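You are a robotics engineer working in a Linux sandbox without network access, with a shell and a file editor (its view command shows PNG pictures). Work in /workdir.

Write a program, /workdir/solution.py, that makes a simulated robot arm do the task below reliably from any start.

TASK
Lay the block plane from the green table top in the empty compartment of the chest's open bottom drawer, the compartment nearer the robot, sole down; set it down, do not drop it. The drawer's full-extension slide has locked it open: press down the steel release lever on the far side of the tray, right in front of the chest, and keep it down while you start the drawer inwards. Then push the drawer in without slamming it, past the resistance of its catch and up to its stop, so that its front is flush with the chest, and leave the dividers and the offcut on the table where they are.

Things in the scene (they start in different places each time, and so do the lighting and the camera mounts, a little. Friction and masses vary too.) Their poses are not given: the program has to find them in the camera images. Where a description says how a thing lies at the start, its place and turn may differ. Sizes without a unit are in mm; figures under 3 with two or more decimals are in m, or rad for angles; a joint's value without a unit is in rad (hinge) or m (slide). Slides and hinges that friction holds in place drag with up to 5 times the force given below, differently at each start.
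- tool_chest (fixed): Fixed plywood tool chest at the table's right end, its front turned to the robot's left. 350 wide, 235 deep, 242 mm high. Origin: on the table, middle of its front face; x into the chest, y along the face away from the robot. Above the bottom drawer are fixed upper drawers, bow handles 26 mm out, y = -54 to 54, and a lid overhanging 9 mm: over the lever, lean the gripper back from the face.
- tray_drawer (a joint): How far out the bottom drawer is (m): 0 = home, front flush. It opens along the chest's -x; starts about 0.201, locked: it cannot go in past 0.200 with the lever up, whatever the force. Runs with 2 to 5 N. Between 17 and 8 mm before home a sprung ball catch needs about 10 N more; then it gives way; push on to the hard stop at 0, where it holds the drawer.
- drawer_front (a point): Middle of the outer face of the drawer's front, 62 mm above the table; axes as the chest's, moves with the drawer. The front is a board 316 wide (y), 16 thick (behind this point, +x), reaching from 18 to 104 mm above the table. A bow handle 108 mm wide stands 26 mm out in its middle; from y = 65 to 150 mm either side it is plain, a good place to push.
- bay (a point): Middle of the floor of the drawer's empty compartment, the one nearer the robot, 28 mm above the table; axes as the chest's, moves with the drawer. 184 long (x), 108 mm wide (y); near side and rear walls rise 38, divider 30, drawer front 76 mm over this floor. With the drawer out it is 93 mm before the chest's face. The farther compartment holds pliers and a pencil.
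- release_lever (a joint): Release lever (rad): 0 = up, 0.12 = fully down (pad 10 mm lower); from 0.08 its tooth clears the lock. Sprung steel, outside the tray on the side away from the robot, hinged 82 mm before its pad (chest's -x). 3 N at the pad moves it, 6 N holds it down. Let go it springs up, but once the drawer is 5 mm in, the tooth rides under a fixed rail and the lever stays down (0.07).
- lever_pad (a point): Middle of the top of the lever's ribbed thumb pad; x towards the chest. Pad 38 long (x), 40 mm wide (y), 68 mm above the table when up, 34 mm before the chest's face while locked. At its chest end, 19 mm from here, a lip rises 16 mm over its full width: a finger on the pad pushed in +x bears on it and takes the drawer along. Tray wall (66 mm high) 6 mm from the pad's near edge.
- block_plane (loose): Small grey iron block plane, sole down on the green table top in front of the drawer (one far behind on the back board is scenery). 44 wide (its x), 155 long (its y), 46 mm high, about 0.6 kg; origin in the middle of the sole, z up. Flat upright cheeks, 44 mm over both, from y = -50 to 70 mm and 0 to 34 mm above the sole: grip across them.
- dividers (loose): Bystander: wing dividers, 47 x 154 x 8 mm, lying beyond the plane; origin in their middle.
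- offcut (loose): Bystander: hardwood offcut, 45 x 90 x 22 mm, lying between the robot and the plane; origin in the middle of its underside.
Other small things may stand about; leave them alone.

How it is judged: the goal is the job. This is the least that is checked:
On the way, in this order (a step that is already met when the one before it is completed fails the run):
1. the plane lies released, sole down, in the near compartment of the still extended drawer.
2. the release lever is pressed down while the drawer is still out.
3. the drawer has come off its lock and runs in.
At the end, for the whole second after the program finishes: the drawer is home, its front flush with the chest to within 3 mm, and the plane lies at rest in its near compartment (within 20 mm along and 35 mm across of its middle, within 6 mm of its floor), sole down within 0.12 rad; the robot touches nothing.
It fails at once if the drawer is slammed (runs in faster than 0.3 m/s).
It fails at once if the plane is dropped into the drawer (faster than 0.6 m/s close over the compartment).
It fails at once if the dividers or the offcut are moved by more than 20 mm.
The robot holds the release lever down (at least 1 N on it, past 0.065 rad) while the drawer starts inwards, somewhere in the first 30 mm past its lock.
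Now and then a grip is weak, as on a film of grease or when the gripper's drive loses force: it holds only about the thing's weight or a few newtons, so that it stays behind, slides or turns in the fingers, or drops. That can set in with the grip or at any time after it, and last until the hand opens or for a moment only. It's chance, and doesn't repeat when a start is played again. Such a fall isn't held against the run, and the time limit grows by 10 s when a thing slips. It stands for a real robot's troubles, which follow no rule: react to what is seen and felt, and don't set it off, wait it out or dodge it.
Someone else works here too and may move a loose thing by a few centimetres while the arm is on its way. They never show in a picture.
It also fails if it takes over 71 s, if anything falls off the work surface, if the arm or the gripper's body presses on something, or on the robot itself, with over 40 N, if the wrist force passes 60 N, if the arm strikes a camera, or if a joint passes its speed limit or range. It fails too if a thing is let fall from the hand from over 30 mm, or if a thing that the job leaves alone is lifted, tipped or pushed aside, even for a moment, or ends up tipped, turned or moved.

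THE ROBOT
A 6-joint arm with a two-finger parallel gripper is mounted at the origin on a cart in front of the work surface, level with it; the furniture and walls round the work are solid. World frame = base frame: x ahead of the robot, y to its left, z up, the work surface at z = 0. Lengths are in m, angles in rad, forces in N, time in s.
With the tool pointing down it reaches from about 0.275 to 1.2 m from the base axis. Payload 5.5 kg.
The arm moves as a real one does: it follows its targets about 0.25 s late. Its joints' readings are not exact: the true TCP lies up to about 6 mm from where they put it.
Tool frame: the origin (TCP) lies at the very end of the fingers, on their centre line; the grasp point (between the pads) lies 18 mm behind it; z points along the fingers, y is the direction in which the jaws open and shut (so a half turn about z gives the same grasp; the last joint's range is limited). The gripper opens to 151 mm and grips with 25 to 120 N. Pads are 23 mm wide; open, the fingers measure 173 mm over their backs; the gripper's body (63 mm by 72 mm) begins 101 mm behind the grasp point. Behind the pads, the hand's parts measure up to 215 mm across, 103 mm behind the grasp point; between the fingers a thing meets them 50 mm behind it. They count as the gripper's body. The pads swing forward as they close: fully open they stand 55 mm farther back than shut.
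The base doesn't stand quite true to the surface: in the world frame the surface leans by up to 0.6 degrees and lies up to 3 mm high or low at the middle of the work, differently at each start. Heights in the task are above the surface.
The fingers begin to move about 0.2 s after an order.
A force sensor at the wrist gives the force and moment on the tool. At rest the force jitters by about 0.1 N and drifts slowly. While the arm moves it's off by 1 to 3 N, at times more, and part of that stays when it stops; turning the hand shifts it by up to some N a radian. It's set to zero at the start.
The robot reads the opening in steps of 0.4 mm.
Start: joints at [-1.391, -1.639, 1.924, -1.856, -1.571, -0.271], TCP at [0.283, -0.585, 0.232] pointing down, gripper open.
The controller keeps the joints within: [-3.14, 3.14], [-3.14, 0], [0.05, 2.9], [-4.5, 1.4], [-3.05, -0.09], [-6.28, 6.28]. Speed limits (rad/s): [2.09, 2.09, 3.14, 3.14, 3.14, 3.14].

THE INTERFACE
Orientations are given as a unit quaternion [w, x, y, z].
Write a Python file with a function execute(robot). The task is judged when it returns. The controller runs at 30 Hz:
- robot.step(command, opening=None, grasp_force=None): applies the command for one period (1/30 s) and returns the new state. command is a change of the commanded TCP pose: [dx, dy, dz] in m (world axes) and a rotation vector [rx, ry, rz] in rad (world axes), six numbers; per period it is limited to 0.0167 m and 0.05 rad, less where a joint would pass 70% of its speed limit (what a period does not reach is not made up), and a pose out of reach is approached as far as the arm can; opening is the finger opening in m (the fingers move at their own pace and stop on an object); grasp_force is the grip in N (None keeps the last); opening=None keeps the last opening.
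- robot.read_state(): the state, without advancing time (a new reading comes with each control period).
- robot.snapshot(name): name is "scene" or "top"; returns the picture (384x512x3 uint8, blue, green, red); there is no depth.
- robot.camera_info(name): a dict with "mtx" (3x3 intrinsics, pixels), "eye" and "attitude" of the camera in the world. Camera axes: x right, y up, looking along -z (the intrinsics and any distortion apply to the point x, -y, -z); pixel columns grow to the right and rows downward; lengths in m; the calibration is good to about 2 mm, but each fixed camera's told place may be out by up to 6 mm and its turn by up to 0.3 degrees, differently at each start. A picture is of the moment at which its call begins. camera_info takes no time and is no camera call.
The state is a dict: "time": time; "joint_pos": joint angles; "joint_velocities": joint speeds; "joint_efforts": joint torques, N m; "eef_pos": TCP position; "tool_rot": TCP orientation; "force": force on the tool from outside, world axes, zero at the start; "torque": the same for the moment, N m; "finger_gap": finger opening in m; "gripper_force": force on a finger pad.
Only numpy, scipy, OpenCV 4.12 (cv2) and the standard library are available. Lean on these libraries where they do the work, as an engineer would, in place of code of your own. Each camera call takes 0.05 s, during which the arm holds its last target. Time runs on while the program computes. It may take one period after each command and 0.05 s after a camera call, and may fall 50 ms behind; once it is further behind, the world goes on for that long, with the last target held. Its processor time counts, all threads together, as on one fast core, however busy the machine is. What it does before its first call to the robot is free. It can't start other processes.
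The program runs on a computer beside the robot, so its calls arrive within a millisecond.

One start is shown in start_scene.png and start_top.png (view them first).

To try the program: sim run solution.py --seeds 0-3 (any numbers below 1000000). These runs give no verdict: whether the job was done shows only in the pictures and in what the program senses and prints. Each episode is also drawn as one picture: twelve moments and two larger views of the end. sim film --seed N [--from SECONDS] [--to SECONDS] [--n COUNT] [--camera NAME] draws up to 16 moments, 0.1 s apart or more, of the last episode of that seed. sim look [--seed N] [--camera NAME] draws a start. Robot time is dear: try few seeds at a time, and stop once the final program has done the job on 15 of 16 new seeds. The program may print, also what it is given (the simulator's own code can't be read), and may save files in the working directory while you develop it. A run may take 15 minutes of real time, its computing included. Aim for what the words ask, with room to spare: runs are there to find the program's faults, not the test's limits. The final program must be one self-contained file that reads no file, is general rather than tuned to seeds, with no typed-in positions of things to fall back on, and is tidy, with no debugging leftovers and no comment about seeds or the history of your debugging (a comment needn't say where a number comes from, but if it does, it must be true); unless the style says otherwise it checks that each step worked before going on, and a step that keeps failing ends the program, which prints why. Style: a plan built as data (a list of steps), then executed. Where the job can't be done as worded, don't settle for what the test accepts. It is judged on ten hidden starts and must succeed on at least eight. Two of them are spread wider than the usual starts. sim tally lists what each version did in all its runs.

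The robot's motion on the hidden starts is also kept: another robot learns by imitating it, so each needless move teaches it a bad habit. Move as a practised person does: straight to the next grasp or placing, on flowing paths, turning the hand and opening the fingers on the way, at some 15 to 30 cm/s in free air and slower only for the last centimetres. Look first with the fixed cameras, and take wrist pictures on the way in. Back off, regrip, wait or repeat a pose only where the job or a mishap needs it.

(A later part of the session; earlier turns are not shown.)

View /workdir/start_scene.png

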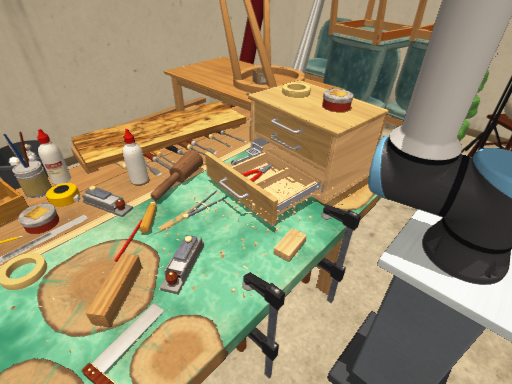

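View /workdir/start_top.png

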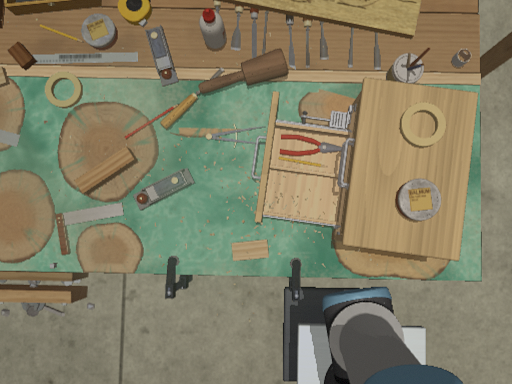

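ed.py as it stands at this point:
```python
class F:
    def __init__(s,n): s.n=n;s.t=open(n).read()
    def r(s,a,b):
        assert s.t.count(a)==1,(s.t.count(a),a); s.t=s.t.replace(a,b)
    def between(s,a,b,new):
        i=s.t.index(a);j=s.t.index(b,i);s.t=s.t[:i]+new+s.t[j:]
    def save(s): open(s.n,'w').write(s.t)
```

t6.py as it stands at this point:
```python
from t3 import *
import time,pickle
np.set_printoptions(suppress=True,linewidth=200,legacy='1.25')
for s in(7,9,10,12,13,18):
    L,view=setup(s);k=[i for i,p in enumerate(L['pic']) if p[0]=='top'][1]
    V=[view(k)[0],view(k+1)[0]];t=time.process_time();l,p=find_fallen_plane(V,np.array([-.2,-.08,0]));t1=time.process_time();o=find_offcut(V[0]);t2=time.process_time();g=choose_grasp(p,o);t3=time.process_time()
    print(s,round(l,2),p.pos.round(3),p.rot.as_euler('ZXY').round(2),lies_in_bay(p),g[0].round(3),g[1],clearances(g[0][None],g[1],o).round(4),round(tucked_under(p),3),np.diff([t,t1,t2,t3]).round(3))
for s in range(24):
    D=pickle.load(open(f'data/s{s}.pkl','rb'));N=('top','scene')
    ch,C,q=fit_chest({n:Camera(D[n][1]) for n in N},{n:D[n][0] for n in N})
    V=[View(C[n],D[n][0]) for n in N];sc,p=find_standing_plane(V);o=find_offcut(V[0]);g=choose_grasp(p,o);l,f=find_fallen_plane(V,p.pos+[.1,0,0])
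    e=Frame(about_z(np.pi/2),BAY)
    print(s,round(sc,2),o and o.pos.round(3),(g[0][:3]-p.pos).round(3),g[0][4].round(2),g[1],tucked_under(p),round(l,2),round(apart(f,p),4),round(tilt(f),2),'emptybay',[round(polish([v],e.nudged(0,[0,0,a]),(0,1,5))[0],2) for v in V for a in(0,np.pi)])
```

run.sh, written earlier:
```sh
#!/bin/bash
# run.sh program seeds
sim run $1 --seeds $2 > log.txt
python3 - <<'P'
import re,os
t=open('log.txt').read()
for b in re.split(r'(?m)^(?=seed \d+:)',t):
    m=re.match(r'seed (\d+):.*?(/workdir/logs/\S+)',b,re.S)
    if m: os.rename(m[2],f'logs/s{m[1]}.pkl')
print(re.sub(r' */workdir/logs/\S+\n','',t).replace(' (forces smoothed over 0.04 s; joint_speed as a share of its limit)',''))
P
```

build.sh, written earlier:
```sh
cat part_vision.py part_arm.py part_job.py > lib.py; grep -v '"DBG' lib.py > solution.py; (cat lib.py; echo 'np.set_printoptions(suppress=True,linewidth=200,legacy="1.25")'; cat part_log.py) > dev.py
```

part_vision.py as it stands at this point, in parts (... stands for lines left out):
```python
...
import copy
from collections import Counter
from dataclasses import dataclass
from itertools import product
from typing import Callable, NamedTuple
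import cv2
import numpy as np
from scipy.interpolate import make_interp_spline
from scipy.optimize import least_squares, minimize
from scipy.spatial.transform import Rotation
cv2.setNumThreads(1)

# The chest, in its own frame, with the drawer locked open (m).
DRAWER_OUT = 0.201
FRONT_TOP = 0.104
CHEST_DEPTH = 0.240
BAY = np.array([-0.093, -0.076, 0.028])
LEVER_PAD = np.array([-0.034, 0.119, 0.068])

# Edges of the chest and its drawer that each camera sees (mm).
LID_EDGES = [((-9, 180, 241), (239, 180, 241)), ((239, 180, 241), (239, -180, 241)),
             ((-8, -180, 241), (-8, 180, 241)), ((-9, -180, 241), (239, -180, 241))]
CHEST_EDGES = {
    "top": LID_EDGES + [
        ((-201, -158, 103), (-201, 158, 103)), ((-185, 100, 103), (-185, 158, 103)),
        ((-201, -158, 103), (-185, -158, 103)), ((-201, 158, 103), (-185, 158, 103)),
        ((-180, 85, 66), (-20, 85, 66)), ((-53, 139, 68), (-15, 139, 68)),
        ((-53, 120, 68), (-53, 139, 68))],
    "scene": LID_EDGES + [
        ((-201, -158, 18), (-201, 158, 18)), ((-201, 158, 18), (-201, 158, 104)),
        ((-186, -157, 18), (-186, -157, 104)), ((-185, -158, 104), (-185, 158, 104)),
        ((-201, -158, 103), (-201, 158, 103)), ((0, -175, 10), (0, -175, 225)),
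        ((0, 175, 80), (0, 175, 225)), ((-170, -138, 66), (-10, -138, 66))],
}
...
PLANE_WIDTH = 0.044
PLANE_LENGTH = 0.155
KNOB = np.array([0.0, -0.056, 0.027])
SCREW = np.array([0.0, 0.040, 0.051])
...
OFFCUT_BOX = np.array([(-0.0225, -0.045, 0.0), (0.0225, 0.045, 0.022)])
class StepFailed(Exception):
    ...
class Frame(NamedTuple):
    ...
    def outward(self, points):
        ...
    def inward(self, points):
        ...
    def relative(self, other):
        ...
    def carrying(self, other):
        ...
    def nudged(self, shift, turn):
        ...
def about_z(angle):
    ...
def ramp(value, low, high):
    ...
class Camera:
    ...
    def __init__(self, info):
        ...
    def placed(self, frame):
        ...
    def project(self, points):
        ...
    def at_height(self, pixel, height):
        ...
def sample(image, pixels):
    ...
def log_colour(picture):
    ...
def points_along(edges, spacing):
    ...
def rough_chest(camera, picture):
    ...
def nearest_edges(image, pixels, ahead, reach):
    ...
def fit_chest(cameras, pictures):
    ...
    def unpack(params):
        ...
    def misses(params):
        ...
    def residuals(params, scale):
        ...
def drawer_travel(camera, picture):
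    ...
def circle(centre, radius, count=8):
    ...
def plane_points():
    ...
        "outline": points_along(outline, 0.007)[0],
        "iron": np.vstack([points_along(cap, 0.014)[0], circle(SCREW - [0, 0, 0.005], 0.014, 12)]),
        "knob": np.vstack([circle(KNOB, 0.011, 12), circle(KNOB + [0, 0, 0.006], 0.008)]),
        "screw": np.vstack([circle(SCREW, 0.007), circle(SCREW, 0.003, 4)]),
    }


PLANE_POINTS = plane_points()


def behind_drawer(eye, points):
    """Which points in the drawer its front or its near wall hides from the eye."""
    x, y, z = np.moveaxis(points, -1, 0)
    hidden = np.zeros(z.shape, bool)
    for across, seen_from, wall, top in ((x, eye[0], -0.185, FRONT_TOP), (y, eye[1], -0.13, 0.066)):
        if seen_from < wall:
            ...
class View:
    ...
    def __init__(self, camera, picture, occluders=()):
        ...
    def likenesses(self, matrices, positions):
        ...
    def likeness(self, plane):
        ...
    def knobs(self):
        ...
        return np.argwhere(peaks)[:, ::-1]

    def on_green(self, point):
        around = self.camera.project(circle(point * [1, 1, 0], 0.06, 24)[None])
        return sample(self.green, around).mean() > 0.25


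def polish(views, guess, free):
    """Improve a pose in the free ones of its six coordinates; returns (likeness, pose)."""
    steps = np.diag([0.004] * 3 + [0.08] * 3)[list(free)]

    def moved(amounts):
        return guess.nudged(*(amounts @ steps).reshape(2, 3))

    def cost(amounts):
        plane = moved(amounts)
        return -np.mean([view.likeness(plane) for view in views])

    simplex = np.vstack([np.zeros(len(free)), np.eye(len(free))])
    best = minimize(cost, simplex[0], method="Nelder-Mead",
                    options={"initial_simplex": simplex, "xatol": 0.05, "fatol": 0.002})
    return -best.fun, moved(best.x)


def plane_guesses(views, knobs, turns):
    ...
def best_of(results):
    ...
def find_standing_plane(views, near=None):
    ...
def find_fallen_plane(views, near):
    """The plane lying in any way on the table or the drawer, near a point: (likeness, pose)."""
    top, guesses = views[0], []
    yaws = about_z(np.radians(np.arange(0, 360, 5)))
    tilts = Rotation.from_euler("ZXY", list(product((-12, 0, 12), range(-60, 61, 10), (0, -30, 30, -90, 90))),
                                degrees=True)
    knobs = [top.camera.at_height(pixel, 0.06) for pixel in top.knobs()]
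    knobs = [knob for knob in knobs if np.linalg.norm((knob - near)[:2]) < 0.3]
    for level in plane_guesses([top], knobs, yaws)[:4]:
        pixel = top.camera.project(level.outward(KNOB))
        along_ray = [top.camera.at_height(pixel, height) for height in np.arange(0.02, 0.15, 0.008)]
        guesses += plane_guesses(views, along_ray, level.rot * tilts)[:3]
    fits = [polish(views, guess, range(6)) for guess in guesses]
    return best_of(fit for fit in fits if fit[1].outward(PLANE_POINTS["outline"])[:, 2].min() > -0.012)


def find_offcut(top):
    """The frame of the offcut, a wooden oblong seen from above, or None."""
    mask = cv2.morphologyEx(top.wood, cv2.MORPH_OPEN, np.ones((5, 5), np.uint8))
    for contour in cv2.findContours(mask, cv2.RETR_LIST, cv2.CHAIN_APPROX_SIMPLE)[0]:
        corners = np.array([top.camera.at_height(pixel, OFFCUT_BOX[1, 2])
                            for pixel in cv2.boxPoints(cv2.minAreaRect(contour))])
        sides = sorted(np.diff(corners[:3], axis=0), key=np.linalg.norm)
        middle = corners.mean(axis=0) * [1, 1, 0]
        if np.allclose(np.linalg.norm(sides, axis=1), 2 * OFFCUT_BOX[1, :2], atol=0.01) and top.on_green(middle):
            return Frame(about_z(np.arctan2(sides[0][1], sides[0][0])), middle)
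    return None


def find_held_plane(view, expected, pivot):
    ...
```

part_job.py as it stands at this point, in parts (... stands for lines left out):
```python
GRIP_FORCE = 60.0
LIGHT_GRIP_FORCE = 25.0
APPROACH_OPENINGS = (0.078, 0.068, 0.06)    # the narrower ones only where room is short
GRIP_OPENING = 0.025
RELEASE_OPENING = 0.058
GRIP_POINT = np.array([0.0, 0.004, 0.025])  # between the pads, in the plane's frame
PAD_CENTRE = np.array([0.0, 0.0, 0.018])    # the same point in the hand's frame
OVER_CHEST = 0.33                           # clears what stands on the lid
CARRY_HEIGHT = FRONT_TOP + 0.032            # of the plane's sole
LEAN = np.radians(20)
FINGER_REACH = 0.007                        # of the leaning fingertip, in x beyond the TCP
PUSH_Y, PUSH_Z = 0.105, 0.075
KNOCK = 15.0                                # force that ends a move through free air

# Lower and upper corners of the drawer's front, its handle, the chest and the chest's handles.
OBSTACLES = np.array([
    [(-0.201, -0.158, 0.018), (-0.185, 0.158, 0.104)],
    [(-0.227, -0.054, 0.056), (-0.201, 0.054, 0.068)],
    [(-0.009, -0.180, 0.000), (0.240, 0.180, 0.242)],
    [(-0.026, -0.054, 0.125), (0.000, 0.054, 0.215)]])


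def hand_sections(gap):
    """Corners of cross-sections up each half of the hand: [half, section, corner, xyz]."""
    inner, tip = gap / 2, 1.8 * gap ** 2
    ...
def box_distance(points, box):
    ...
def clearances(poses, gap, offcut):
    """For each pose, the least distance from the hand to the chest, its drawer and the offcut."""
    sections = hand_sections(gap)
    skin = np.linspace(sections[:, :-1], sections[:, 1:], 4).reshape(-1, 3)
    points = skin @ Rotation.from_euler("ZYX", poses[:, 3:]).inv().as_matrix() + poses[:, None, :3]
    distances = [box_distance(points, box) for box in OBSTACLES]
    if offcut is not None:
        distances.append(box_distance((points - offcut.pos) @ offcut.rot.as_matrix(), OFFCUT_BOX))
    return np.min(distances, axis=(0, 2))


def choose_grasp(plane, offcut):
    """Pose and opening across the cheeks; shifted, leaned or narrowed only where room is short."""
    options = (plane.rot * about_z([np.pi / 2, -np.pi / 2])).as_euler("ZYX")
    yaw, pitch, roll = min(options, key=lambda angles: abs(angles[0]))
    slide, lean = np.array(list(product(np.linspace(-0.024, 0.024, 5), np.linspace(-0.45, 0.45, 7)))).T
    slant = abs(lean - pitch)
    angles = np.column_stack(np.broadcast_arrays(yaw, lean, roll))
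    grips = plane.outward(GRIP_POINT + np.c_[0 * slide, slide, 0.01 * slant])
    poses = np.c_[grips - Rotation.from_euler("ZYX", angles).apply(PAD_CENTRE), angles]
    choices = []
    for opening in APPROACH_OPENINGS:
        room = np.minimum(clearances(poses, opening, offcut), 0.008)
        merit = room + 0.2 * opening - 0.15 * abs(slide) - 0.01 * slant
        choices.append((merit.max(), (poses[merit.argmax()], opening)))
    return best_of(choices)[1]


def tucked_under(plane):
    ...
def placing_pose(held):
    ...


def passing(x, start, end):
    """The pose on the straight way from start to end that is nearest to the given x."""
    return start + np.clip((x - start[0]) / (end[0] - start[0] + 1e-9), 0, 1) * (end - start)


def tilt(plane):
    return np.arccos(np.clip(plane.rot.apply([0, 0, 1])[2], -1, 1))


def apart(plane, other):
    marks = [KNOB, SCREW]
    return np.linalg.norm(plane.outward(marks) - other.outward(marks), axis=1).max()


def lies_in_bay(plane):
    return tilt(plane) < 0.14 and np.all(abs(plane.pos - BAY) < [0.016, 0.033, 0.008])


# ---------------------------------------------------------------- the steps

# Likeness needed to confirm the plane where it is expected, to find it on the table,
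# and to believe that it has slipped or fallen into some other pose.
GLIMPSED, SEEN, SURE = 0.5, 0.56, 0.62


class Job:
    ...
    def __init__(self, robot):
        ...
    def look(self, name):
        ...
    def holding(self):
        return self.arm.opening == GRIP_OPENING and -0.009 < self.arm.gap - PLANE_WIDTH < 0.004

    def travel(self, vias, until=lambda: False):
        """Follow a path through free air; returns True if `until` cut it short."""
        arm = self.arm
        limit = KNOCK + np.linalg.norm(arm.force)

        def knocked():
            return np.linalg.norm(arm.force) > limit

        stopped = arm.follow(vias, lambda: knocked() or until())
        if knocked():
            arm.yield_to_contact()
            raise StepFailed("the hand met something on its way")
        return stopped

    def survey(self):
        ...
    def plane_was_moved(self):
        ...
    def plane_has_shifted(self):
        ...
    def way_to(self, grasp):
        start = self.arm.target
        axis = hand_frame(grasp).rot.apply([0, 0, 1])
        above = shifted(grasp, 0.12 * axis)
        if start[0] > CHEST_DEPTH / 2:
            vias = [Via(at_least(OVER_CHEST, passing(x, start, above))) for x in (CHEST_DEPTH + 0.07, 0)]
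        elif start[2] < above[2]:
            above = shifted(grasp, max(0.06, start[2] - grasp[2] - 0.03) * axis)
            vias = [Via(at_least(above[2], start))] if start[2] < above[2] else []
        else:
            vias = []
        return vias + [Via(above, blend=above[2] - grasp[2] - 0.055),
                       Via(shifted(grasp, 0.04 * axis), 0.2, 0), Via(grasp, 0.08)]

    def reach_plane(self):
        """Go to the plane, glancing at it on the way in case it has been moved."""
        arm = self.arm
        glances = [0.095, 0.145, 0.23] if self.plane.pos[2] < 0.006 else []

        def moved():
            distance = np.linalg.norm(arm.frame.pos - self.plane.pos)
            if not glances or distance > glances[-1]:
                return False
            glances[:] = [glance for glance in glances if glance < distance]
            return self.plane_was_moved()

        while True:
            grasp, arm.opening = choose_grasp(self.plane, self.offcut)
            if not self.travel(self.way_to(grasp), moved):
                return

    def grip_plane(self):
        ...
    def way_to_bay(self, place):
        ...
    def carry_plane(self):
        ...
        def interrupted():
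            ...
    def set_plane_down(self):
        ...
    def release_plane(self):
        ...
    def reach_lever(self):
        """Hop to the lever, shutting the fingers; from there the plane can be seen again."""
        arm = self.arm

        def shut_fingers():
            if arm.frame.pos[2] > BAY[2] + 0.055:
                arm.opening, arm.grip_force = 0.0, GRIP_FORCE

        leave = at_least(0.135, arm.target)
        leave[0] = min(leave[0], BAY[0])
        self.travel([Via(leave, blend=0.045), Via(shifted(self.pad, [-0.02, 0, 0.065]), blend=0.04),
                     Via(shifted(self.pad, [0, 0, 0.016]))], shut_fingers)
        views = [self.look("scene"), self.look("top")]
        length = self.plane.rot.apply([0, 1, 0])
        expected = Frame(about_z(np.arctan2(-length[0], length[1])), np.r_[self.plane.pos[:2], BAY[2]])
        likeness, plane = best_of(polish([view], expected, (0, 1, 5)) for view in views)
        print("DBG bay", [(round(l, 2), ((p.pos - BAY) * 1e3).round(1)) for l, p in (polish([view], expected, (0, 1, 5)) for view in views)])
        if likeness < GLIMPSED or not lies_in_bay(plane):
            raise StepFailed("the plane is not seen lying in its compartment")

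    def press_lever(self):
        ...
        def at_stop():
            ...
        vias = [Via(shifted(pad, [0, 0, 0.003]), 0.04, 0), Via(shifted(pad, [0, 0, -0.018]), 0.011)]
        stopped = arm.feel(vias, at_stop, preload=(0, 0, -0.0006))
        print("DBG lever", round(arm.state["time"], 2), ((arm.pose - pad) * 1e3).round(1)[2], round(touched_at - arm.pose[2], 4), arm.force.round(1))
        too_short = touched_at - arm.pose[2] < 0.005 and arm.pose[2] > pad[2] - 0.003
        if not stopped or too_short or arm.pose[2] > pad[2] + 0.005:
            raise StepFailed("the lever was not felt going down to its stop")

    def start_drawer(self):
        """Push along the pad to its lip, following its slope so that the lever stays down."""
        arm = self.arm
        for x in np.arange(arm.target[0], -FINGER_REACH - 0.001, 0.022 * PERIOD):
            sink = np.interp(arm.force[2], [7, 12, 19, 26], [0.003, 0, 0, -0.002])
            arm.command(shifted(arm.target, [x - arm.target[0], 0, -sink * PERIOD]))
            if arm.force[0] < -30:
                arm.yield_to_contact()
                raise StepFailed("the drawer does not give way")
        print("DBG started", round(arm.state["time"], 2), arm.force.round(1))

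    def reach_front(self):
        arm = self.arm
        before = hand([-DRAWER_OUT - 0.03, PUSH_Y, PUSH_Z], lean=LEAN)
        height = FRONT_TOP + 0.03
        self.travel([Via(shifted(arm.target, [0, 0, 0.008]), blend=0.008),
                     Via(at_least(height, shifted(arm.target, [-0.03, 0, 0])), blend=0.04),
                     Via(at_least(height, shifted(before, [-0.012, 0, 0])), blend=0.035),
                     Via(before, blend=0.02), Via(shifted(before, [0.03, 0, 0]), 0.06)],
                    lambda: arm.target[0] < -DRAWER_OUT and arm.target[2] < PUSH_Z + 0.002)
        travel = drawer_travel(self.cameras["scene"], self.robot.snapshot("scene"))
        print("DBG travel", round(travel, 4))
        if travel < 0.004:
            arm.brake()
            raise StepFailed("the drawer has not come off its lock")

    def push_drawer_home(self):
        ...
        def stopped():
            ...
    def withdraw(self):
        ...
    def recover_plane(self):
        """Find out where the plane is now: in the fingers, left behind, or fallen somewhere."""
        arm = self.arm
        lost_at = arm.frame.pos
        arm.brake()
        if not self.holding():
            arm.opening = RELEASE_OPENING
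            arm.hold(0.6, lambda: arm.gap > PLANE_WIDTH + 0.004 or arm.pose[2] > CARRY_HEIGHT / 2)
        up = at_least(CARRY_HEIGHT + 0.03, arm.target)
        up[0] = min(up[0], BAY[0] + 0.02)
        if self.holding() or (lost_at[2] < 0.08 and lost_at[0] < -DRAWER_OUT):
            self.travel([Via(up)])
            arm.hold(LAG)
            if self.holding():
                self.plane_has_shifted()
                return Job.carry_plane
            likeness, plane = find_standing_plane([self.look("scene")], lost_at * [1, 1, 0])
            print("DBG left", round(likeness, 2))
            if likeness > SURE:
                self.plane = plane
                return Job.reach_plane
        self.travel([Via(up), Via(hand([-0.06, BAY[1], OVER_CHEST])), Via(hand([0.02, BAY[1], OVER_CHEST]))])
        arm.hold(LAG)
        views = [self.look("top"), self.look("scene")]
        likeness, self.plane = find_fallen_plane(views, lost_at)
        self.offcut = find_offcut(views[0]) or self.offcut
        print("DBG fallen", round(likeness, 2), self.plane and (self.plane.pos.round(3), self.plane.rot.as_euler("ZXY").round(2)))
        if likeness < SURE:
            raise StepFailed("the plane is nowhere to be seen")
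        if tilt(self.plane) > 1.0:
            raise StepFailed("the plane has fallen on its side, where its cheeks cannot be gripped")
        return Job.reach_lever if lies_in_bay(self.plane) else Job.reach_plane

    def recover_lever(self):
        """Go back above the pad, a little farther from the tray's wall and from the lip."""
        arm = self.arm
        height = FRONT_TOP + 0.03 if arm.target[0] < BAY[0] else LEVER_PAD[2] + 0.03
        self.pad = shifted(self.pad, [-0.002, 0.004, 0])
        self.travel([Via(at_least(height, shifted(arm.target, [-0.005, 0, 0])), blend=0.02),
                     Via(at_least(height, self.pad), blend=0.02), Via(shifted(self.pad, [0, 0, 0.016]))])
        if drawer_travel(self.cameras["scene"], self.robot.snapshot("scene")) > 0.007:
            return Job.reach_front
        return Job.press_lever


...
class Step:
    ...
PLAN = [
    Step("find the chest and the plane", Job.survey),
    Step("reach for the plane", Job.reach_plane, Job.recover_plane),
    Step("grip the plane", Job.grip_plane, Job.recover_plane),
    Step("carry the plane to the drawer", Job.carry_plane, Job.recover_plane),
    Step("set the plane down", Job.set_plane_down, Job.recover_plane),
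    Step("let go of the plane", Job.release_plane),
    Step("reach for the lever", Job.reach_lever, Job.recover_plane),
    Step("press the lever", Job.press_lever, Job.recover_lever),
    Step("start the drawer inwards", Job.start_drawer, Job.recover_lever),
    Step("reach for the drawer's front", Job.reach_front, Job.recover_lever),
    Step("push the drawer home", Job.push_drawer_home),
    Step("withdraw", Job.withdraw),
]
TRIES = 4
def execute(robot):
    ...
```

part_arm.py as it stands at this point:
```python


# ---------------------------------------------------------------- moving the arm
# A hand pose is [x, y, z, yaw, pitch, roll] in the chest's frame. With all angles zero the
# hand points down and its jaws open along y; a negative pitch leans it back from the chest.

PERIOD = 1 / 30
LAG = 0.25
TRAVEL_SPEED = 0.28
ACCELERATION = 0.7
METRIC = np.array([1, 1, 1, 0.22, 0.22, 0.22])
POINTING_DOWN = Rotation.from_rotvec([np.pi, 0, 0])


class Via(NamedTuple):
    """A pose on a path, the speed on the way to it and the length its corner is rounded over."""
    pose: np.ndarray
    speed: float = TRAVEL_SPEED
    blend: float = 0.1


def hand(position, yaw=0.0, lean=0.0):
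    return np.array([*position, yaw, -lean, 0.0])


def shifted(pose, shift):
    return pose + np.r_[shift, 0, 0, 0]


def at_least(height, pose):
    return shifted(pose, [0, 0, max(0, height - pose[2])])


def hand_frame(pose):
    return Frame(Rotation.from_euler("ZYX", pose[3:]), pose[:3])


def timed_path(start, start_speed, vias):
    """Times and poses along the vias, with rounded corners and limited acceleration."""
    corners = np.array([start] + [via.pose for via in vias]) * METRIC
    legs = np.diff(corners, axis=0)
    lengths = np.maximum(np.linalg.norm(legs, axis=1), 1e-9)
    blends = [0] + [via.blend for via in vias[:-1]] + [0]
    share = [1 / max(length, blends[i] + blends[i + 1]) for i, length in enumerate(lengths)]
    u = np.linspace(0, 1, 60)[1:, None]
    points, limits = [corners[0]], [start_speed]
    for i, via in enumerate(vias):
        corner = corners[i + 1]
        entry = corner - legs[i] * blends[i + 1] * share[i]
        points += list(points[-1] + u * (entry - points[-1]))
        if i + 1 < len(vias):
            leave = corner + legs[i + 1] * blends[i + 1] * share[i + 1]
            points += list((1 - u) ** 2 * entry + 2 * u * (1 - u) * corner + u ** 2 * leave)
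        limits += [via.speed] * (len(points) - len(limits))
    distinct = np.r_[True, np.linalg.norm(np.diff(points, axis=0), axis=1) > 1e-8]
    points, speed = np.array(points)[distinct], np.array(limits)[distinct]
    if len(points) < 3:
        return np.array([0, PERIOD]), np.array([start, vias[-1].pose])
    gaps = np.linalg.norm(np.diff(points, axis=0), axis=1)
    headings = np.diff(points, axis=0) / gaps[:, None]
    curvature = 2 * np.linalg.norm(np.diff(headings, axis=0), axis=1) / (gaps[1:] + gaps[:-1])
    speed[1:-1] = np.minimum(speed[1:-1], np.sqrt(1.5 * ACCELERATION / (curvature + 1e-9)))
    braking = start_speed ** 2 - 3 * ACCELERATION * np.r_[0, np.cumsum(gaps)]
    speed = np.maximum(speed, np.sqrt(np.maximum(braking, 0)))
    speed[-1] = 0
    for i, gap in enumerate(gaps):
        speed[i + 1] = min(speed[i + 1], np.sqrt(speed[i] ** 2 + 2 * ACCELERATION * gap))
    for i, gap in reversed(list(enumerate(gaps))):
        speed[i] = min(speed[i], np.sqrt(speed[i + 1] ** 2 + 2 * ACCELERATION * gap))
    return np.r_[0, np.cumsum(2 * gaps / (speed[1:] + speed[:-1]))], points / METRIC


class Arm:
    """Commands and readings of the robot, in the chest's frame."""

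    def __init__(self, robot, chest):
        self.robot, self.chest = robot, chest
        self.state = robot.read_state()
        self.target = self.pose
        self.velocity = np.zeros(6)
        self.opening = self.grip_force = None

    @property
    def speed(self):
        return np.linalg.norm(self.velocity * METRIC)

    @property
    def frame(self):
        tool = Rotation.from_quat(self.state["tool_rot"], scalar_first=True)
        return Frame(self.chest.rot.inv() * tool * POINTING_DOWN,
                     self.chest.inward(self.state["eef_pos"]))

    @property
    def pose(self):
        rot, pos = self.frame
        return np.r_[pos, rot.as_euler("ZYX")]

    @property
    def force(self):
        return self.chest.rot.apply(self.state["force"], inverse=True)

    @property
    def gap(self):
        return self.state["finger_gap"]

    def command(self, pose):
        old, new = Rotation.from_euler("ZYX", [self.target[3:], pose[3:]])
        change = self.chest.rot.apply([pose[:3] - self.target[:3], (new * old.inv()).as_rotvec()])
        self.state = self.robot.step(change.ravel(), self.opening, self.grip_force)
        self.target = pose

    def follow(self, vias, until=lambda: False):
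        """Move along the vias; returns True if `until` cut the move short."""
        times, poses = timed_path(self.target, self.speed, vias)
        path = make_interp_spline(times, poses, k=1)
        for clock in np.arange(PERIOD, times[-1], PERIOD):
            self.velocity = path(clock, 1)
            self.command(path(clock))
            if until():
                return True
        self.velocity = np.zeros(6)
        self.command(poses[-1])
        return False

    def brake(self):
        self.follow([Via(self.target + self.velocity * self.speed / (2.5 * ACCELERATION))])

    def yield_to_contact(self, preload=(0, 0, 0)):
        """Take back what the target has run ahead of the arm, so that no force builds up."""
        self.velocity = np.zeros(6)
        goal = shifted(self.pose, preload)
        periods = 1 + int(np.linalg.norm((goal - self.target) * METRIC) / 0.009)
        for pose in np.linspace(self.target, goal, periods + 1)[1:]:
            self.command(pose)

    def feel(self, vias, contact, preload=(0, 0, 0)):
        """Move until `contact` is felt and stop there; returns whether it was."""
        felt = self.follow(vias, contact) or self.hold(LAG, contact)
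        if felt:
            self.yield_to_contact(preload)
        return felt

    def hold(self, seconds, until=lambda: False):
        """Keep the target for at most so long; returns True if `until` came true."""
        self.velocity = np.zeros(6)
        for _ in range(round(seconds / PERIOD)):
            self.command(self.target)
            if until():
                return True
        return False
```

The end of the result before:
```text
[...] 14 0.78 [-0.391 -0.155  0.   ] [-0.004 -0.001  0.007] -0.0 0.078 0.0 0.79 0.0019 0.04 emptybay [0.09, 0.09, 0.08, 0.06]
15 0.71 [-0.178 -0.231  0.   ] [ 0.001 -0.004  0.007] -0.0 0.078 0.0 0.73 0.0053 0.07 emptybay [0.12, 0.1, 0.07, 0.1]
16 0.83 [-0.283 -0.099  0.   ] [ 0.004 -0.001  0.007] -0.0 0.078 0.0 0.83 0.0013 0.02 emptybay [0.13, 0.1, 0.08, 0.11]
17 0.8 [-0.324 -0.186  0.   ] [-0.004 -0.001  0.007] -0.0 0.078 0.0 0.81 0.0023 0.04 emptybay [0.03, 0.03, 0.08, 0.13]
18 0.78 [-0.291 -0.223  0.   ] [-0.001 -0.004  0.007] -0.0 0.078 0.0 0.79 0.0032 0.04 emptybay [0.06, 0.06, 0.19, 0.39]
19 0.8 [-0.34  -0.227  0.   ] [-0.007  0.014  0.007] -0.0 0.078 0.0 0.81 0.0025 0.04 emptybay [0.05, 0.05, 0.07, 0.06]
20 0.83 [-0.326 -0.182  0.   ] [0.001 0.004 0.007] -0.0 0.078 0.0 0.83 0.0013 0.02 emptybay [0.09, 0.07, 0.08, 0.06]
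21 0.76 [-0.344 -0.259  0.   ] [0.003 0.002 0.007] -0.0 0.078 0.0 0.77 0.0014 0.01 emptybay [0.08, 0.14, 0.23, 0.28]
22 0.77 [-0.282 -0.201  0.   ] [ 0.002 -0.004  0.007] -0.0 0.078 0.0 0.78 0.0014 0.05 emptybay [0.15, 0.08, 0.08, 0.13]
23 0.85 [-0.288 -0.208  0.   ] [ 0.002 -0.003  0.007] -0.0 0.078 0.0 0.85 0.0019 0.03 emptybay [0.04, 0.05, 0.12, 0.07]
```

```bash
cd /workdir; python3 - <<'E'
from ed import F
v=F('part_vision.py')
v.between('    tilts = Rotation','    knobs = [top','''    tilts = [Rotation.from_euler("ZXY", list(product((-12, 0, 12), range(-60, 61, 10), rolls)), degrees=True)
             for rolls in ([0], [-35, 35], [-90, 90])]
''')
v.between('        guesses += plane_guesses(views, along_ray','\n\ndef find_offcut','''        guesses += [plane_guesses(views, along_ray, level.rot * turns)[0] for turns in tilts]
    fits = []
    for likeness, plane in (polish(views, guess, range(6)) for guess in guesses):
        if plane.outward(PLANE_POINTS["outline"])[:, 2].min() > -0.012:
            # A roll changes the outline little, so it has to show clearly to be believed.
            fits.append((likeness - 0.1 * min(abs(plane.rot.apply([1, 0, 0])[2]), 0.6), plane))
    return best_of(fits)
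''')
v.r('yaws)[:4]','yaws)[:3]')
v.save()
j=F('part_job.py')
j.r('''    sections = hand_sections(gap)
    skin''','''    sections = np.vstack([hand_sections(closing) for closing in np.linspace(gap, PLANE_WIDTH, 3)])
    sections = np.concatenate([sections, sections[:, :, :2] * [0, 1, 1]], axis=2)
    skin''')
j.r('from the hand to the chest, its drawer and the offcut','from the closing hand to the chest, drawer and offcut')
j.save()
E
sh build.sh; OMP_NUM_THREADS=1 python3 t6.py | sed 's/emptybay.*//'
```

```text
7 0.76 [-0.327 -0.13   0.002] [0.52 0.01 0.04] False [-0.329 -0.127  0.01  -1.047 -0.    -0.038] 0.078 [0.0523] 0.0 [0.77  0.002 0.021]
9 0.8 [-0.285 -0.108 -0.002] [-1.66  0.03  0.02] False [-0.25  -0.112  0.011 -0.094 -0.45   0.023] 0.078 [0.0018] 0.001 [0.694 0.002 0.02 ]
10 0.79 [-0.086 -0.092  0.024] [ 1.59 -0.01 -0.  ] True [-0.091 -0.092  0.031  0.017 -0.     0.   ] 0.078 [0.0332] 0.0 [0.602 0.001 0.021]
12 0.76 [-0.102 -0.085  0.027] [-1.5   0.    0.01] True [-0.098 -0.085  0.034  0.073 -0.     0.005] 0.078 [0.0431] 0.0 [0.707 0.002 0.021]
13 0.78 [-0.271 -0.082 -0.002] [-2.47  0.04 -0.01] False [-0.279 -0.071  0.01  -0.901 -0.45  -0.014] 0.078 [0.0082] 0.0 [0.65  0.001 0.019]
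18 0.8 [-0.106 -0.07   0.03 ] [ 1.57  0.03 -0.01] True [-0.109 -0.07   0.037  0.003 -0.     0.013] 0.078 [0.0516] 0.0 [0.584 0.001 0.02 ]
0 0.73 [-0.313 -0.224  0.   ] [-0.001 -0.004  0.007] -0.0 0.078 0.0 0.73 0.0027 0.04 
1 0.76 [-0.412 -0.207  0.   ] [-0.002 -0.004  0.007] -0.0 0.078 0.0 0.78 0.0034 0.06 
2 0.83 [-0.31  -0.242  0.   ] [0.004 0.001 0.007] -0.0 0.078 0.0 0.84 0.0042 0.01 
3 0.79 [-0.29  -0.163  0.   ] [ 0.002 -0.006  0.009] -0.15 0.078 0.0 0.79 0.0031 0.04 
4 0.77 [-0.253 -0.238  0.   ] [ 0.    -0.004  0.007] -0.0 0.078 0.0 0.77 0.0008 0.03 
5 0.8 [-0.309 -0.225  0.   ] [-0.002  0.004  0.007] -0.0 0.078 0.0 0.81 0.0012 0.03 
6 0.73 [-0.29  -0.203  0.   ] [-0.003 -0.002  0.007] -0.0 0.078 0.0 0.75 0.0028 0.05 
7 0.75 [-0.372 -0.254  0.   ] [-0.002  0.003  0.007] -0.0 0.078 0.0 0.76 0.004 0.02 
8 0.74 [-0.353 -0.139  0.   ] [-0.002 -0.003  0.007] -0.0 0.078 0.0 0.75 0.002 0.03 
9 0.79 [-0.315 -0.174  0.   ] [0.003 0.002 0.007] -0.0 0.078 0.0 0.79 0.0007 0.04 
10 0.76 [-0.33  -0.238  0.   ] [-0.004 -0.002  0.007] -0.0 0.078 0.0 0.76 0.0039 0.05 
11 0.83 [-0.234 -0.22   0.   ] [-0.004  0.     0.007] -0.0 0.078 0.0 0.83 0.0015 0.03 
12 0.8 [-0.245 -0.237  0.   ] [ 0.004 -0.001  0.007] -0.0 0.078 0.0 0.8 0.0021 0.03 
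13 0.76 [-0.323 -0.185  0.   ] [ 0.001 -0.004  0.007] -0.0 0.078 0.0 0.77 0.0032 0.05 
14 0.78 [-0.391 -0.155  0.   ] [-0.004 -0.001  0.007] -0.0 0.078 0.0 0.79 0.0019 0.04 
15 0.71 [-0.178 -0.231  0.   ] [ 0.001 -0.004  0.007] -0.0 0.078 0.0 0.73 0.0052 0.06 
16 0.83 [-0.283 -0.099  0.   ] [ 0.004 -0.001  0.007] -0.0 0.078 0.0 0.83 0.0013 0.02 
17 0.8 [-0.324 -0.186  0.   ] [-0.004 -0.001  0.007] -0.0 0.078 0.0 0.81 0.0022 0.04 
18 0.78 [-0.291 -0.223  0.   ] [-0.001 -0.004  0.007] -0.0 0.078 0.0 0.79 0.0031 0.04 
19 0.8 [-0.34  -0.227  0.   ] [-0.007  0.014  0.007] -0.0 0.078 0.0 0.8 0.0025 0.04 
20 0.83 [-0.326 -0.182  0.   ] [0.001 0.004 0.007] -0.0 0.078 0.0 0.83 0.0013 0.02 
21 0.76 [-0.344 -0.259  0.   ] [0.003 0.002 0.007] -0.0 0.078 0.0 0.76 0.0014 0.01 
22 0.77 [-0.282 -0.201  0.   ] [ 0.002 -0.004  0.007] -0.0 0.078 0.0 0.77 0.0012 0.04 
23 0.85 [-0.288 -0.208  0.   ] [ 0.002 -0.003  0.007] -0.0 0.078 0.0 0.85 0.0019 0.03
```

```bash
cd /workdir; python3 - <<'E'
from ed import F
v=F('part_vision.py')
v.r('''0.6), plane))
    return best_of(fits)
''','''0.6), plane))
    likeness, plane = best_of(fits)
    if plane is not None and tilt(plane) < 0.09 and plane.pos[2] < 0.006:
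        return polish(views, laid_flat(plane, 0.0), FLAT_MOVES)
    return likeness, plane
''')
v.r('''def polish(''','''def tilt(plane):
    return np.arccos(np.clip(plane.rot.apply([0, 0, 1])[2], -1, 1))


def laid_flat(plane, height):
    length = plane.rot.apply([0, 1, 0])
    return Frame(about_z(np.arctan2(-length[0], length[1])), np.r_[plane.pos[:2], height])


def apart(plane, other):
    marks = [KNOB, SCREW]
    return np.linalg.norm(plane.outward(marks) - other.outward(marks), axis=1).max()


def polish(''')
v.r('(0, 1, 5)','FLAT_MOVES')
v.r('PLANE_POINTS = plane_points()\n','PLANE_POINTS = plane_points()\nFLAT_MOVES = (0, 1, 5)  # x, y and the turn about z\n')
v.save()
j=F('part_job.py')
j.between('def tilt','def lies_in_bay','')
j.between('        length = self.plane.rot','        likeness, plane = best_of','        expected = laid_flat(self.plane, BAY[2])\n')
j.t=j.t.replace('(0, 1, 5)','FLAT_MOVES')
j.r('''        merit = room + 0.2 * opening - 0.15 * abs(slide) - 0.01 * slant
''','''        merit = room + 0.2 * opening - 0.15 * abs(slide) - np.where(lean > pitch, 0.04, 0.012) * slant
''')
j.r('''            vias = []
        return vias + [Via(above, blend=above[2] - grasp[2] - 0.055),
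                       Via(shifted(grasp, 0.04 * axis), 0.2, 0), Via(grasp, 0.08)]''','''            vias = []
        tight = clearances(grasp[None], self.arm.opening, self.offcut)[0] < 0.005 or self.plane.pos[2] > 0.006
        return vias + [Via(above, blend=max(0, above[2] - grasp[2] - 0.055)),
                       Via(shifted(grasp, 0.04 * axis), 0.2, 0), Via(grasp, 0.02 if tight else 0.08)]''')
j.r('''# Lower and upper corners of the drawer's front, its handle, the chest and the chest's handles.''','''# Lower and upper corners of the drawer's front, handle, near wall and divider, and of the
# chest and its handles.''')
j.r('''    [(-0.009, -0.180''','''    [(-0.185, -0.142, 0.018), (0.000, -0.130, 0.066)],
    [(-0.185, -0.022, 0.018), (0.000, -0.016, 0.058)],
    [(-0.009, -0.180''')
j.save()
E
cat > inj.json <<'E'
{"7":{"when":"True","dur":0.35,"gap":0.0435},
"9":{"when":"p[2]>0.13","dur":0.3,"gap":0.046},
"13":{"when":"p[2]>0.10","dur":0.25,"gap":0.0432},
"14":{"when":"p[0]>-0.17","dur":0.3,"gap":0.046},
"16":{"when":"p[2]>0.05","dur":0.02,"gap":0.0425},
"17":{"when":"p[2]>0.05","dur":0.05,"gap":0.042}}
E
sh build.sh; ./run.sh dev.py 7,9,13,14,16,17 | grep -v -e glance -e drawn
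```

```text
seed 7: ran (22.05 s, 0.43 s of it while the program computed)
  peaks: {'wrist_N': 32.0, 'joint_speed': 0.43}
  printed:
    DBG survey 0.88 0.75 [-0.325 -0.131 -0.   ] [array([-0.327, -0.127,  0.007, -1.044, -0.   ,  0.   ]), 0.078] True
    INJECT {'when': 'True', 'dur': 0.35, 'gap': 0.0435, 't': 5.9833} [-0.327 -0.127  0.007 -1.044  0.     0.   ]
    DBG held 7.72 0.77 0.77 0.0 [-0. -0. -0.] -0.0
    DBG set 10.07 0.1 [-1.1 -6.3 15.3]
    DBG bay [(0.79, array([-1. , -0.9,  0. ])), (0.86, array([-1.7, -2.5,  0. ]))]
    DBG lever 13.5 -4.0 0.0099 [ 5.5 -7.8 18.2]
    DBG started 14.53 [-8.4 -7.9 13.1]
    DBG travel 0.018
    DBG home 19.82 1.1 [-25.8 -12.3  11.9] 9.6
    The plane is in the drawer and the drawer is shut.
seed 9: ran (28.95 s, 1.07 s of it while the program computed)
  peaks: {'wrist_N': 35.05, 'joint_speed': 0.37}; upsets: ['block_plane was moved 22 mm at 4.6 s']
  printed:
    DBG survey 0.86 0.79 [-0.468 -0.1   -0.   ] [array([-0.465, -0.098,  0.007,  0.57 , -0.   ,  0.   ]), 0.078] True
    INJECT {'when': 'p[2]>0.13', 'dur': 0.3, 'gap': 0.046, 't': 7.5833} [-0.334 -0.107  0.13   0.376  0.    -0.   ]
    DBG held 8.05 0.63 0.29 0.0345 [ 0.    -0.039  0.003] -0.63
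    Could not carry the plane to the drawer: the plane slipped out of the fingers.
    DBG at 8.2 [-0.181 -0.092  0.143  0.088 -0.    -0.   ]
    DBG fallen 0.8 (array([-0.287, -0.109,  0.   ]), array([-1.67,  0.  ,  0.  ]))
    Could not reach for the plane: the hand met something on its way.
    DBG at 14.85 [-0.283 -0.109  0.012 -0.096  0.     0.001]
    DBG left 0.79
    Could not reach for the plane: the hand met something on its way.
    DBG at 19.15 [-0.285 -0.109  0.012 -0.08   0.     0.001]
    DBG left 0.79
    Could not reach for the plane: the hand met something on its way.
    DBG at 23.45 [-0.285 -0.105  0.012 -0.054  0.     0.001]
    DBG left 0.78
    Could not reach for the plane: the hand met something on its way.
    DBG at 27.55 [-0.285 -0.1    0.016 -0.029  0.     0.002]
    Giving up: that step failed 4 times.
seed 13: ran (29.5 s, 1.07 s of it while the program computed)
  peaks: {'wrist_N': 25.5, 'joint_speed': 0.42}; upsets: ['block_plane was moved 32 mm at 4.1 s']
  printed:
    DBG survey 0.93 0.76 [-0.346 -0.054 -0.   ] [array([-0.345, -0.058,  0.007, -1.325, -0.   ,  0.   ]), 0.078] True
    INJECT {'when': 'p[2]>0.10', 'dur': 0.25, 'gap': 0.0432, 't': 6.95} [-0.316 -0.072  0.103 -1.31  -0.001 -0.   ]
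    Could not carry the plane to the drawer: the plane slipped out of the fingers.
    DBG at 7.4833 [-0.261 -0.077  0.142 -0.916  0.     0.   ]
    DBG fallen 0.77 (array([-0.276, -0.082,  0.   ]), array([-2.53,  0.  ,  0.  ]))
    DBG held 15.53 0.79 0.63 0.0072 [-0.    -0.005 -0.004] -0.07
    DBG set 17.48 3.9 [-2.5 -1.2  3.8]
    DBG bay [(0.68, array([ -6.8, -14.3,   0. ])), (0.86, array([-1.8, -1.3,  0. ]))]
    DBG lever 21.02 -6.3 0.01 [ 3.  -6.8 16.9]
    DBG started 22.05 [-6.3 -6.9 13. ]
    DBG travel 0.019
    DBG home 27.27 0.8 [-21.9  -7.5   8.2] 7.5
    The plane is in the drawer and the drawer is shut.
seed 14: stopped at 8.83 s: the force at the wrist passed 60 N (8.83 s, 0.45 s of it while the program computed)
  peaks: {'wrist_N': 72.36, 'joint_speed': 0.33}
  printed:
    DBG survey 0.83 0.78 [-0.444  0.015 -0.   ] [array([-0.447,  0.014,  0.007,  0.27 , -0.   ,  0.   ]), 0.078] True
    DBG held 7.8 0.72 0.65 0.023 [0.    0.014 0.008] 0.42
    INJECT {'when': 'p[0]>-0.17', 'dur': 0.3, 'gap': 0.046, 't': 8.0167} [-0.165 -0.079  0.143  0.025  0.    -0.001]
    Could not carry the plane to the drawer: the plane slipped out of the fingers.
    DBG at 8.6167 [-0.098 -0.079  0.097  0.    -0.     0.   ]
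seed 16: ran (21.65 s, 0.47 s of it while the program computed)
  peaks: {'wrist_N': 28.64, 'joint_speed': 0.33}; upsets: ['block_plane was moved 20 mm at 4.3 s']
  printed:
    DBG survey 0.94 0.82 [-0.413  0.028 -0.   ] [array([-0.409,  0.027,  0.007, -0.229, -0.   ,  0.   ]), 0.078] True
    INJECT {'when': 'p[2]>0.05', 'dur': 0.02, 'gap': 0.0425, 't': 6.9833} [-0.399  0.045  0.055 -0.18  -0.001 -0.001]
    DBG held 7.88 0.71 0.7 0.0077 [-0.     0.005 -0.003] 0.07
    DBG set 10.07 1.4 [ 0.  -4.1 10.8]
    DBG bay [(0.72, array([ 1.3, -1.9,  0. ])), (0.81, array([ 2.8, -2.1,  0. ]))]
    DBG lever 13.23 -1.5 0.0095 [ 5.3 -8.2 19.3]
    DBG started 14.27 [-7.3 -8.2 14.4]
    DBG travel 0.018
    DBG home 19.42 0.1 [-23.7  -8.8  11.3] 8.5
    The plane is in the drawer and the drawer is shut.
seed 17: ran (22.38 s, 0.4 s of it while the program computed)
  peaks: {'wrist_N': 33.51, 'joint_speed': 0.36}
  printed:
    DBG survey 0.84 0.8 [-0.436 -0.092 -0.   ] [array([-0.44 , -0.092,  0.007,  0.167, -0.   ,  0.   ]), 0.078] True
    INJECT {'when': 'p[2]>0.05', 'dur': 0.05, 'gap': 0.042, 't': 6.7833} [-0.431 -0.092  0.054  0.163 -0.    -0.001]
    DBG held 7.68 0.64 0.63 0.0134 [ 0.    -0.012  0.006] -0.0
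    DBG set 10.1 -1.2 [-0.9 -3.5 10.1]
    DBG bay [(0.77, array([ 0.1, -0.8,  0. ])), (0.82, array([ 1.5, -0.3,  0. ]))]
    DBG lever 13.63 -5.2 0.0095 [ 5.6 -6.3 16.3]
    DBG started 14.67 [-9.9 -1.   8.3]
    DBG travel 0.007
    DBG home 20.15 3.2 [-27.3 -11.9  11.9] 11.3
    The plane is in the drawer and the drawer is shut.
6 run
```

```bash
cd /workdir; python3 - <<'E'
from ed import F
j=F('part_job.py')
j.r('''    slide, lean = np.array(list(product(np.linspace(-0.024, 0.024, 5), np.linspace(-0.45, 0.45, 7)))).T
''','''    slide, lean, rise = np.array(
        list(product(np.linspace(-0.024, 0.024, 5), np.linspace(-0.45, 0.45, 7), [0]))
        + [(0, np.clip(pitch, -0.45, 0.45), 0.015)]).T
''')
j.r('slide, 0.01 * slant]','slide, rise + 0.01 * slant]')
j.r('''    choices = []
''','''    awkwardness = 0.15 * abs(slide) + 0.35 * rise + np.where(lean > pitch, 0.04, 0.012) * slant
    choices = []
''')
j.r('''        merit = room + 0.2 * opening - 0.15 * abs(slide) - np.where(lean > pitch, 0.04, 0.012) * slant
''','''        merit = room + np.minimum(room, 0) + 0.2 * opening - awkwardness
''')
j.r('shifted, leaned or narrowed only where room is short','off the plain grasp only where room is short')
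j.r('''        return self.arm.opening == GRIP_OPENING and -0.009 < self.arm.gap - PLANE_WIDTH < 0.004''','''        arm = self.arm
        return (arm.opening == GRIP_OPENING and arm.state["gripper_force"] > 0.2
                and -0.007 < arm.gap - PLANE_WIDTH < 0.004)''')
j.r('''        lost_at = arm.frame.pos
        arm.brake()
        if not self.holding():
''','''        lost_at = arm.frame.pos
        if arm.velocity[2] < -0.01:
            arm.stop_short()
        else:
            arm.brake()
        if not arm.hold(0.15, self.holding):
''')
j.r('np.radians(20)','np.radians(24)')
j.between('    def start_drawer','    def reach_front','''    def start_drawer(self):
        """Push inwards, following the pad's slope if the finger slides along it to the lip."""
        arm = self.arm
        start = arm.target
        while arm.target[0] < -0.003:
            advance, _, rise = (arm.target - start)[:3]
            if advance + min(rise, 0) / PAD_SLOPE > 0.018:
                break
            sink = np.interp(arm.force[2], [7, 13, 20, 27], [0.004, 0, 0, -0.002])
            arm.command(shifted(arm.target, np.array([0.022, 0, -sink]) * PERIOD))
            if arm.force[0] < -30:
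                arm.stop_short()
                raise StepFailed("the drawer does not give way")
        print("DBG started", round(arm.state["time"], 2), arm.force.round(1), arm.target[0].round(4))

''')
j.r('''LEVER_PAD[2] + 0.03
''','''LEVER_PAD[2] + 0.03
''')
j.t=j.t.replace('yield_to_contact','stop_short');j.save()
a=F('part_arm.py');a.t=a.t.replace('yield_to_contact','stop_short');a.save()
v=F('part_vision.py');v.r('0.119, 0.068])\n','0.119, 0.068])\nPAD_SLOPE = 0.12  # with the lever down\n');v.save()
E
cat > inj.json <<'E'
{"7":{"when":"p[2]>0.0085","dur":0.0,"gap":0.0435},
"9":{"when":"p[2]>0.13","dur":0.3,"gap":0.046},
"14":{"when":"p[0]>-0.17","dur":0.3,"gap":0.046},
"15":{"when":"True","dur":0.75,"gap":0.0432},
"16":{"when":"p[2]>0.10","dur":0.05,"gap":0.0432},
"17":{"when":"p[2]>0.10","dur":0.085,"gap":0.0432}}
E
sh build.sh; ./run.sh dev.py 9,14-17 | grep -v -e glance -e drawn
```

```text
seed 9: ran (34.88 s, 1.14 s of it while the program computed)
  peaks: {'wrist_N': 27.08, 'joint_speed': 0.37}; upsets: ['block_plane was moved 22 mm at 4.7 s']
  printed:
    DBG survey 0.86 0.79 [-0.468 -0.1   -0.   ] [array([-0.465, -0.098,  0.007,  0.57 , -0.   ,  0.   ]), 0.078] True
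    Could not carry the plane to the drawer: the plane slipped out of the fingers.
    DBG at 7.0417 [-0.454 -0.117  0.036  0.562  0.    -0.001]
    DBG left 0.79
    INJECT {'when': 'p[2]>0.13', 'dur': 0.3, 'gap': 0.046, 't': 11.7417} [-0.334 -0.106  0.13   0.379  0.    -0.   ]
    Could not carry the plane to the drawer: the plane slipped out of the fingers.
    DBG at 11.975 [-0.276 -0.101  0.14   0.272  0.    -0.001]
    DBG fallen 0.8 (array([-0.287, -0.108,  0.   ]), array([-1.66,  0.  ,  0.  ]))
    DBG held 20.74 0.76 0.76 0.0108 [-0.    -0.004  0.005] 0.07
    DBG set 22.99 0.9 [-0.9 -3.6 12.5]
    DBG bay [(0.62, array([ 2.9, -1.4,  0. ])), (0.84, array([1.8, 1.5, 0. ]))]
    DBG lever 26.36 -4.0 0.01 [ 4.8 -7.  16.4]
    DBG started 27.19 [-6.4 -7.6 13.6] -0.0119
    DBG travel 0.015
    DBG home 32.64 3.6 [-21.7  -8.6  10.9] 7.1
    The plane is in the drawer and the drawer is shut.
seed 14: ran (23.01 s, 1.02 s of it while the program computed)
  peaks: {'wrist_N': 33.63, 'joint_speed': 0.33}
  printed:
    DBG survey 0.83 0.78 [-0.444  0.015 -0.   ] [array([-0.447,  0.014,  0.007,  0.27 , -0.   ,  0.   ]), 0.078] True
    DBG held 7.86 0.72 0.65 0.023 [-0.     0.014  0.008] 0.42
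    INJECT {'when': 'p[0]>-0.17', 'dur': 0.3, 'gap': 0.046, 't': 8.075} [-0.165 -0.079  0.143  0.025  0.    -0.001]
    Could not carry the plane to the drawer: the plane slipped out of the fingers.
    DBG at 8.3083 [-0.12  -0.086  0.139  0.005  0.    -0.   ]
    DBG fallen 0.82 (array([-0.093, -0.092,  0.027]), array([1.6 , 0.03, 0.01]))
    DBG bay [(0.73, array([  0.8, -16.5,   0. ])), (0.64, array([  0.6, -15.9,   0. ]))]
    DBG lever 14.16 -2.2 0.0091 [ 3.6 -6.8 16.6]
    DBG started 14.99 [-6.1 -8.7 15.1] -0.0119
    DBG travel 0.0155
    DBG home 20.77 7.3 [-25.8 -11.   15. ] 7.5
    The plane is in the drawer and the drawer is shut.
seed 15: ran (26.01 s, 0.46 s of it while the program computed)
  peaks: {'wrist_N': 22.11, 'joint_speed': 0.44}
  printed:
    DBG survey 0.88 0.7 [-0.318 -0.161 -0.   ] [array([-0.316, -0.164,  0.007, -1.204, -0.   ,  0.   ]), 0.078] True
    INJECT {'when': 'True', 'dur': 0.75, 'gap': 0.0432, 't': 6.2417} [-0.316 -0.164  0.007 -1.204  0.     0.   ]
    Could not carry the plane to the drawer: the plane slipped out of the fingers.
    DBG at 6.7417 [-0.316 -0.164  0.031 -1.204 -0.001  0.   ]
    DBG left 0.82
    DBG held 11.84 0.73 0.69 0.0107 [ 0.    -0.001 -0.006] 0.07
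    DBG set 14.22 0.4 [ 0.5 -3.9 10.4]
    DBG bay [(0.73, array([-1.7, -4.7,  0. ])), (0.78, array([-2.1, -4.1,  0. ]))]
    DBG lever 17.79 -5.7 0.01 [ 2.4 -6.1 16.2]
    DBG started 18.66 [-2.4 -6.8 13.3] -0.0115
    DBG travel 0.0175
    DBG home 23.77 -0.1 [-18.3  -3.9   5.4] 3.2
    The plane is in the drawer and the drawer is shut.
seed 16: ran (21.37 s, 0.42 s of it while the program computed)
  peaks: {'wrist_N': 28.75, 'joint_speed': 0.33}; upsets: ['block_plane was moved 20 mm at 4.3 s']
  printed:
    DBG survey 0.94 0.82 [-0.413  0.028 -0.   ] [array([-0.409,  0.027,  0.007, -0.229, -0.   ,  0.   ]), 0.078] True
    INJECT {'when': 'p[2]>0.10', 'dur': 0.05, 'gap': 0.0432, 't': 7.2} [-0.359  0.029  0.105 -0.156 -0.    -0.001]
    DBG held 7.83 0.71 0.69 0.0077 [ 0.     0.005 -0.003] 0.07
    DBG set 10.02 1.4 [-0.2 -4.3 11.1]
    DBG bay [(0.72, array([ 1.3, -1.7,  0. ])), (0.81, array([ 2.4, -2. ,  0. ]))]
    DBG lever 13.15 -0.7 0.0099 [ 5.6 -8.2 19.5]
    DBG started 13.98 [-7.5 -8.6 14.4] -0.0119
    DBG travel 0.0145
    DBG home 19.13 0.4 [-23.4  -9.5  11.6] 8.3
    The plane is in the drawer and the drawer is shut.
seed 17: ran (23.22 s, 0.42 s of it while the program computed)
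  peaks: {'wrist_N': 31.9, 'joint_speed': 0.36}
  printed:
    DBG survey 0.84 0.8 [-0.436 -0.092 -0.   ] [array([-0.44 , -0.092,  0.007,  0.167, -0.   ,  0.   ]), 0.078] True
    INJECT {'when': 'p[2]>0.10', 'dur': 0.085, 'gap': 0.0432, 't': 7.1} [-0.379 -0.091  0.104  0.137 -0.    -0.001]
    Could not carry the plane to the drawer: the plane slipped out of the fingers.
    DBG at 7.3667 [-0.313 -0.09   0.134  0.103 -0.    -0.   ]
    DBG held 8.4 0.72 0.54 0.0222 [-0.     0.003 -0.018] 0.07
    DBG held 8.82 0.72 0.72 0.0 [-0. -0.  0.] -0.0
    DBG set 10.8 3.6 [-1.2 -4.4 13.9]
    DBG bay [(0.77, array([ 0.7, -1. ,  0. ])), (0.82, array([ 2. , -0.3,  0. ]))]
    DBG lever 14.2 -4.4 0.0095 [ 5.1 -6.3 16.9]
    DBG started 15.47 [-10.2  -4.6  16.8] -0.0024
    DBG travel 0.0125
    DBG home 20.98 3.5 [-25.6 -11.9  11.2] 11.0
    The plane is in the drawer and the drawer is shut.
5 run
```

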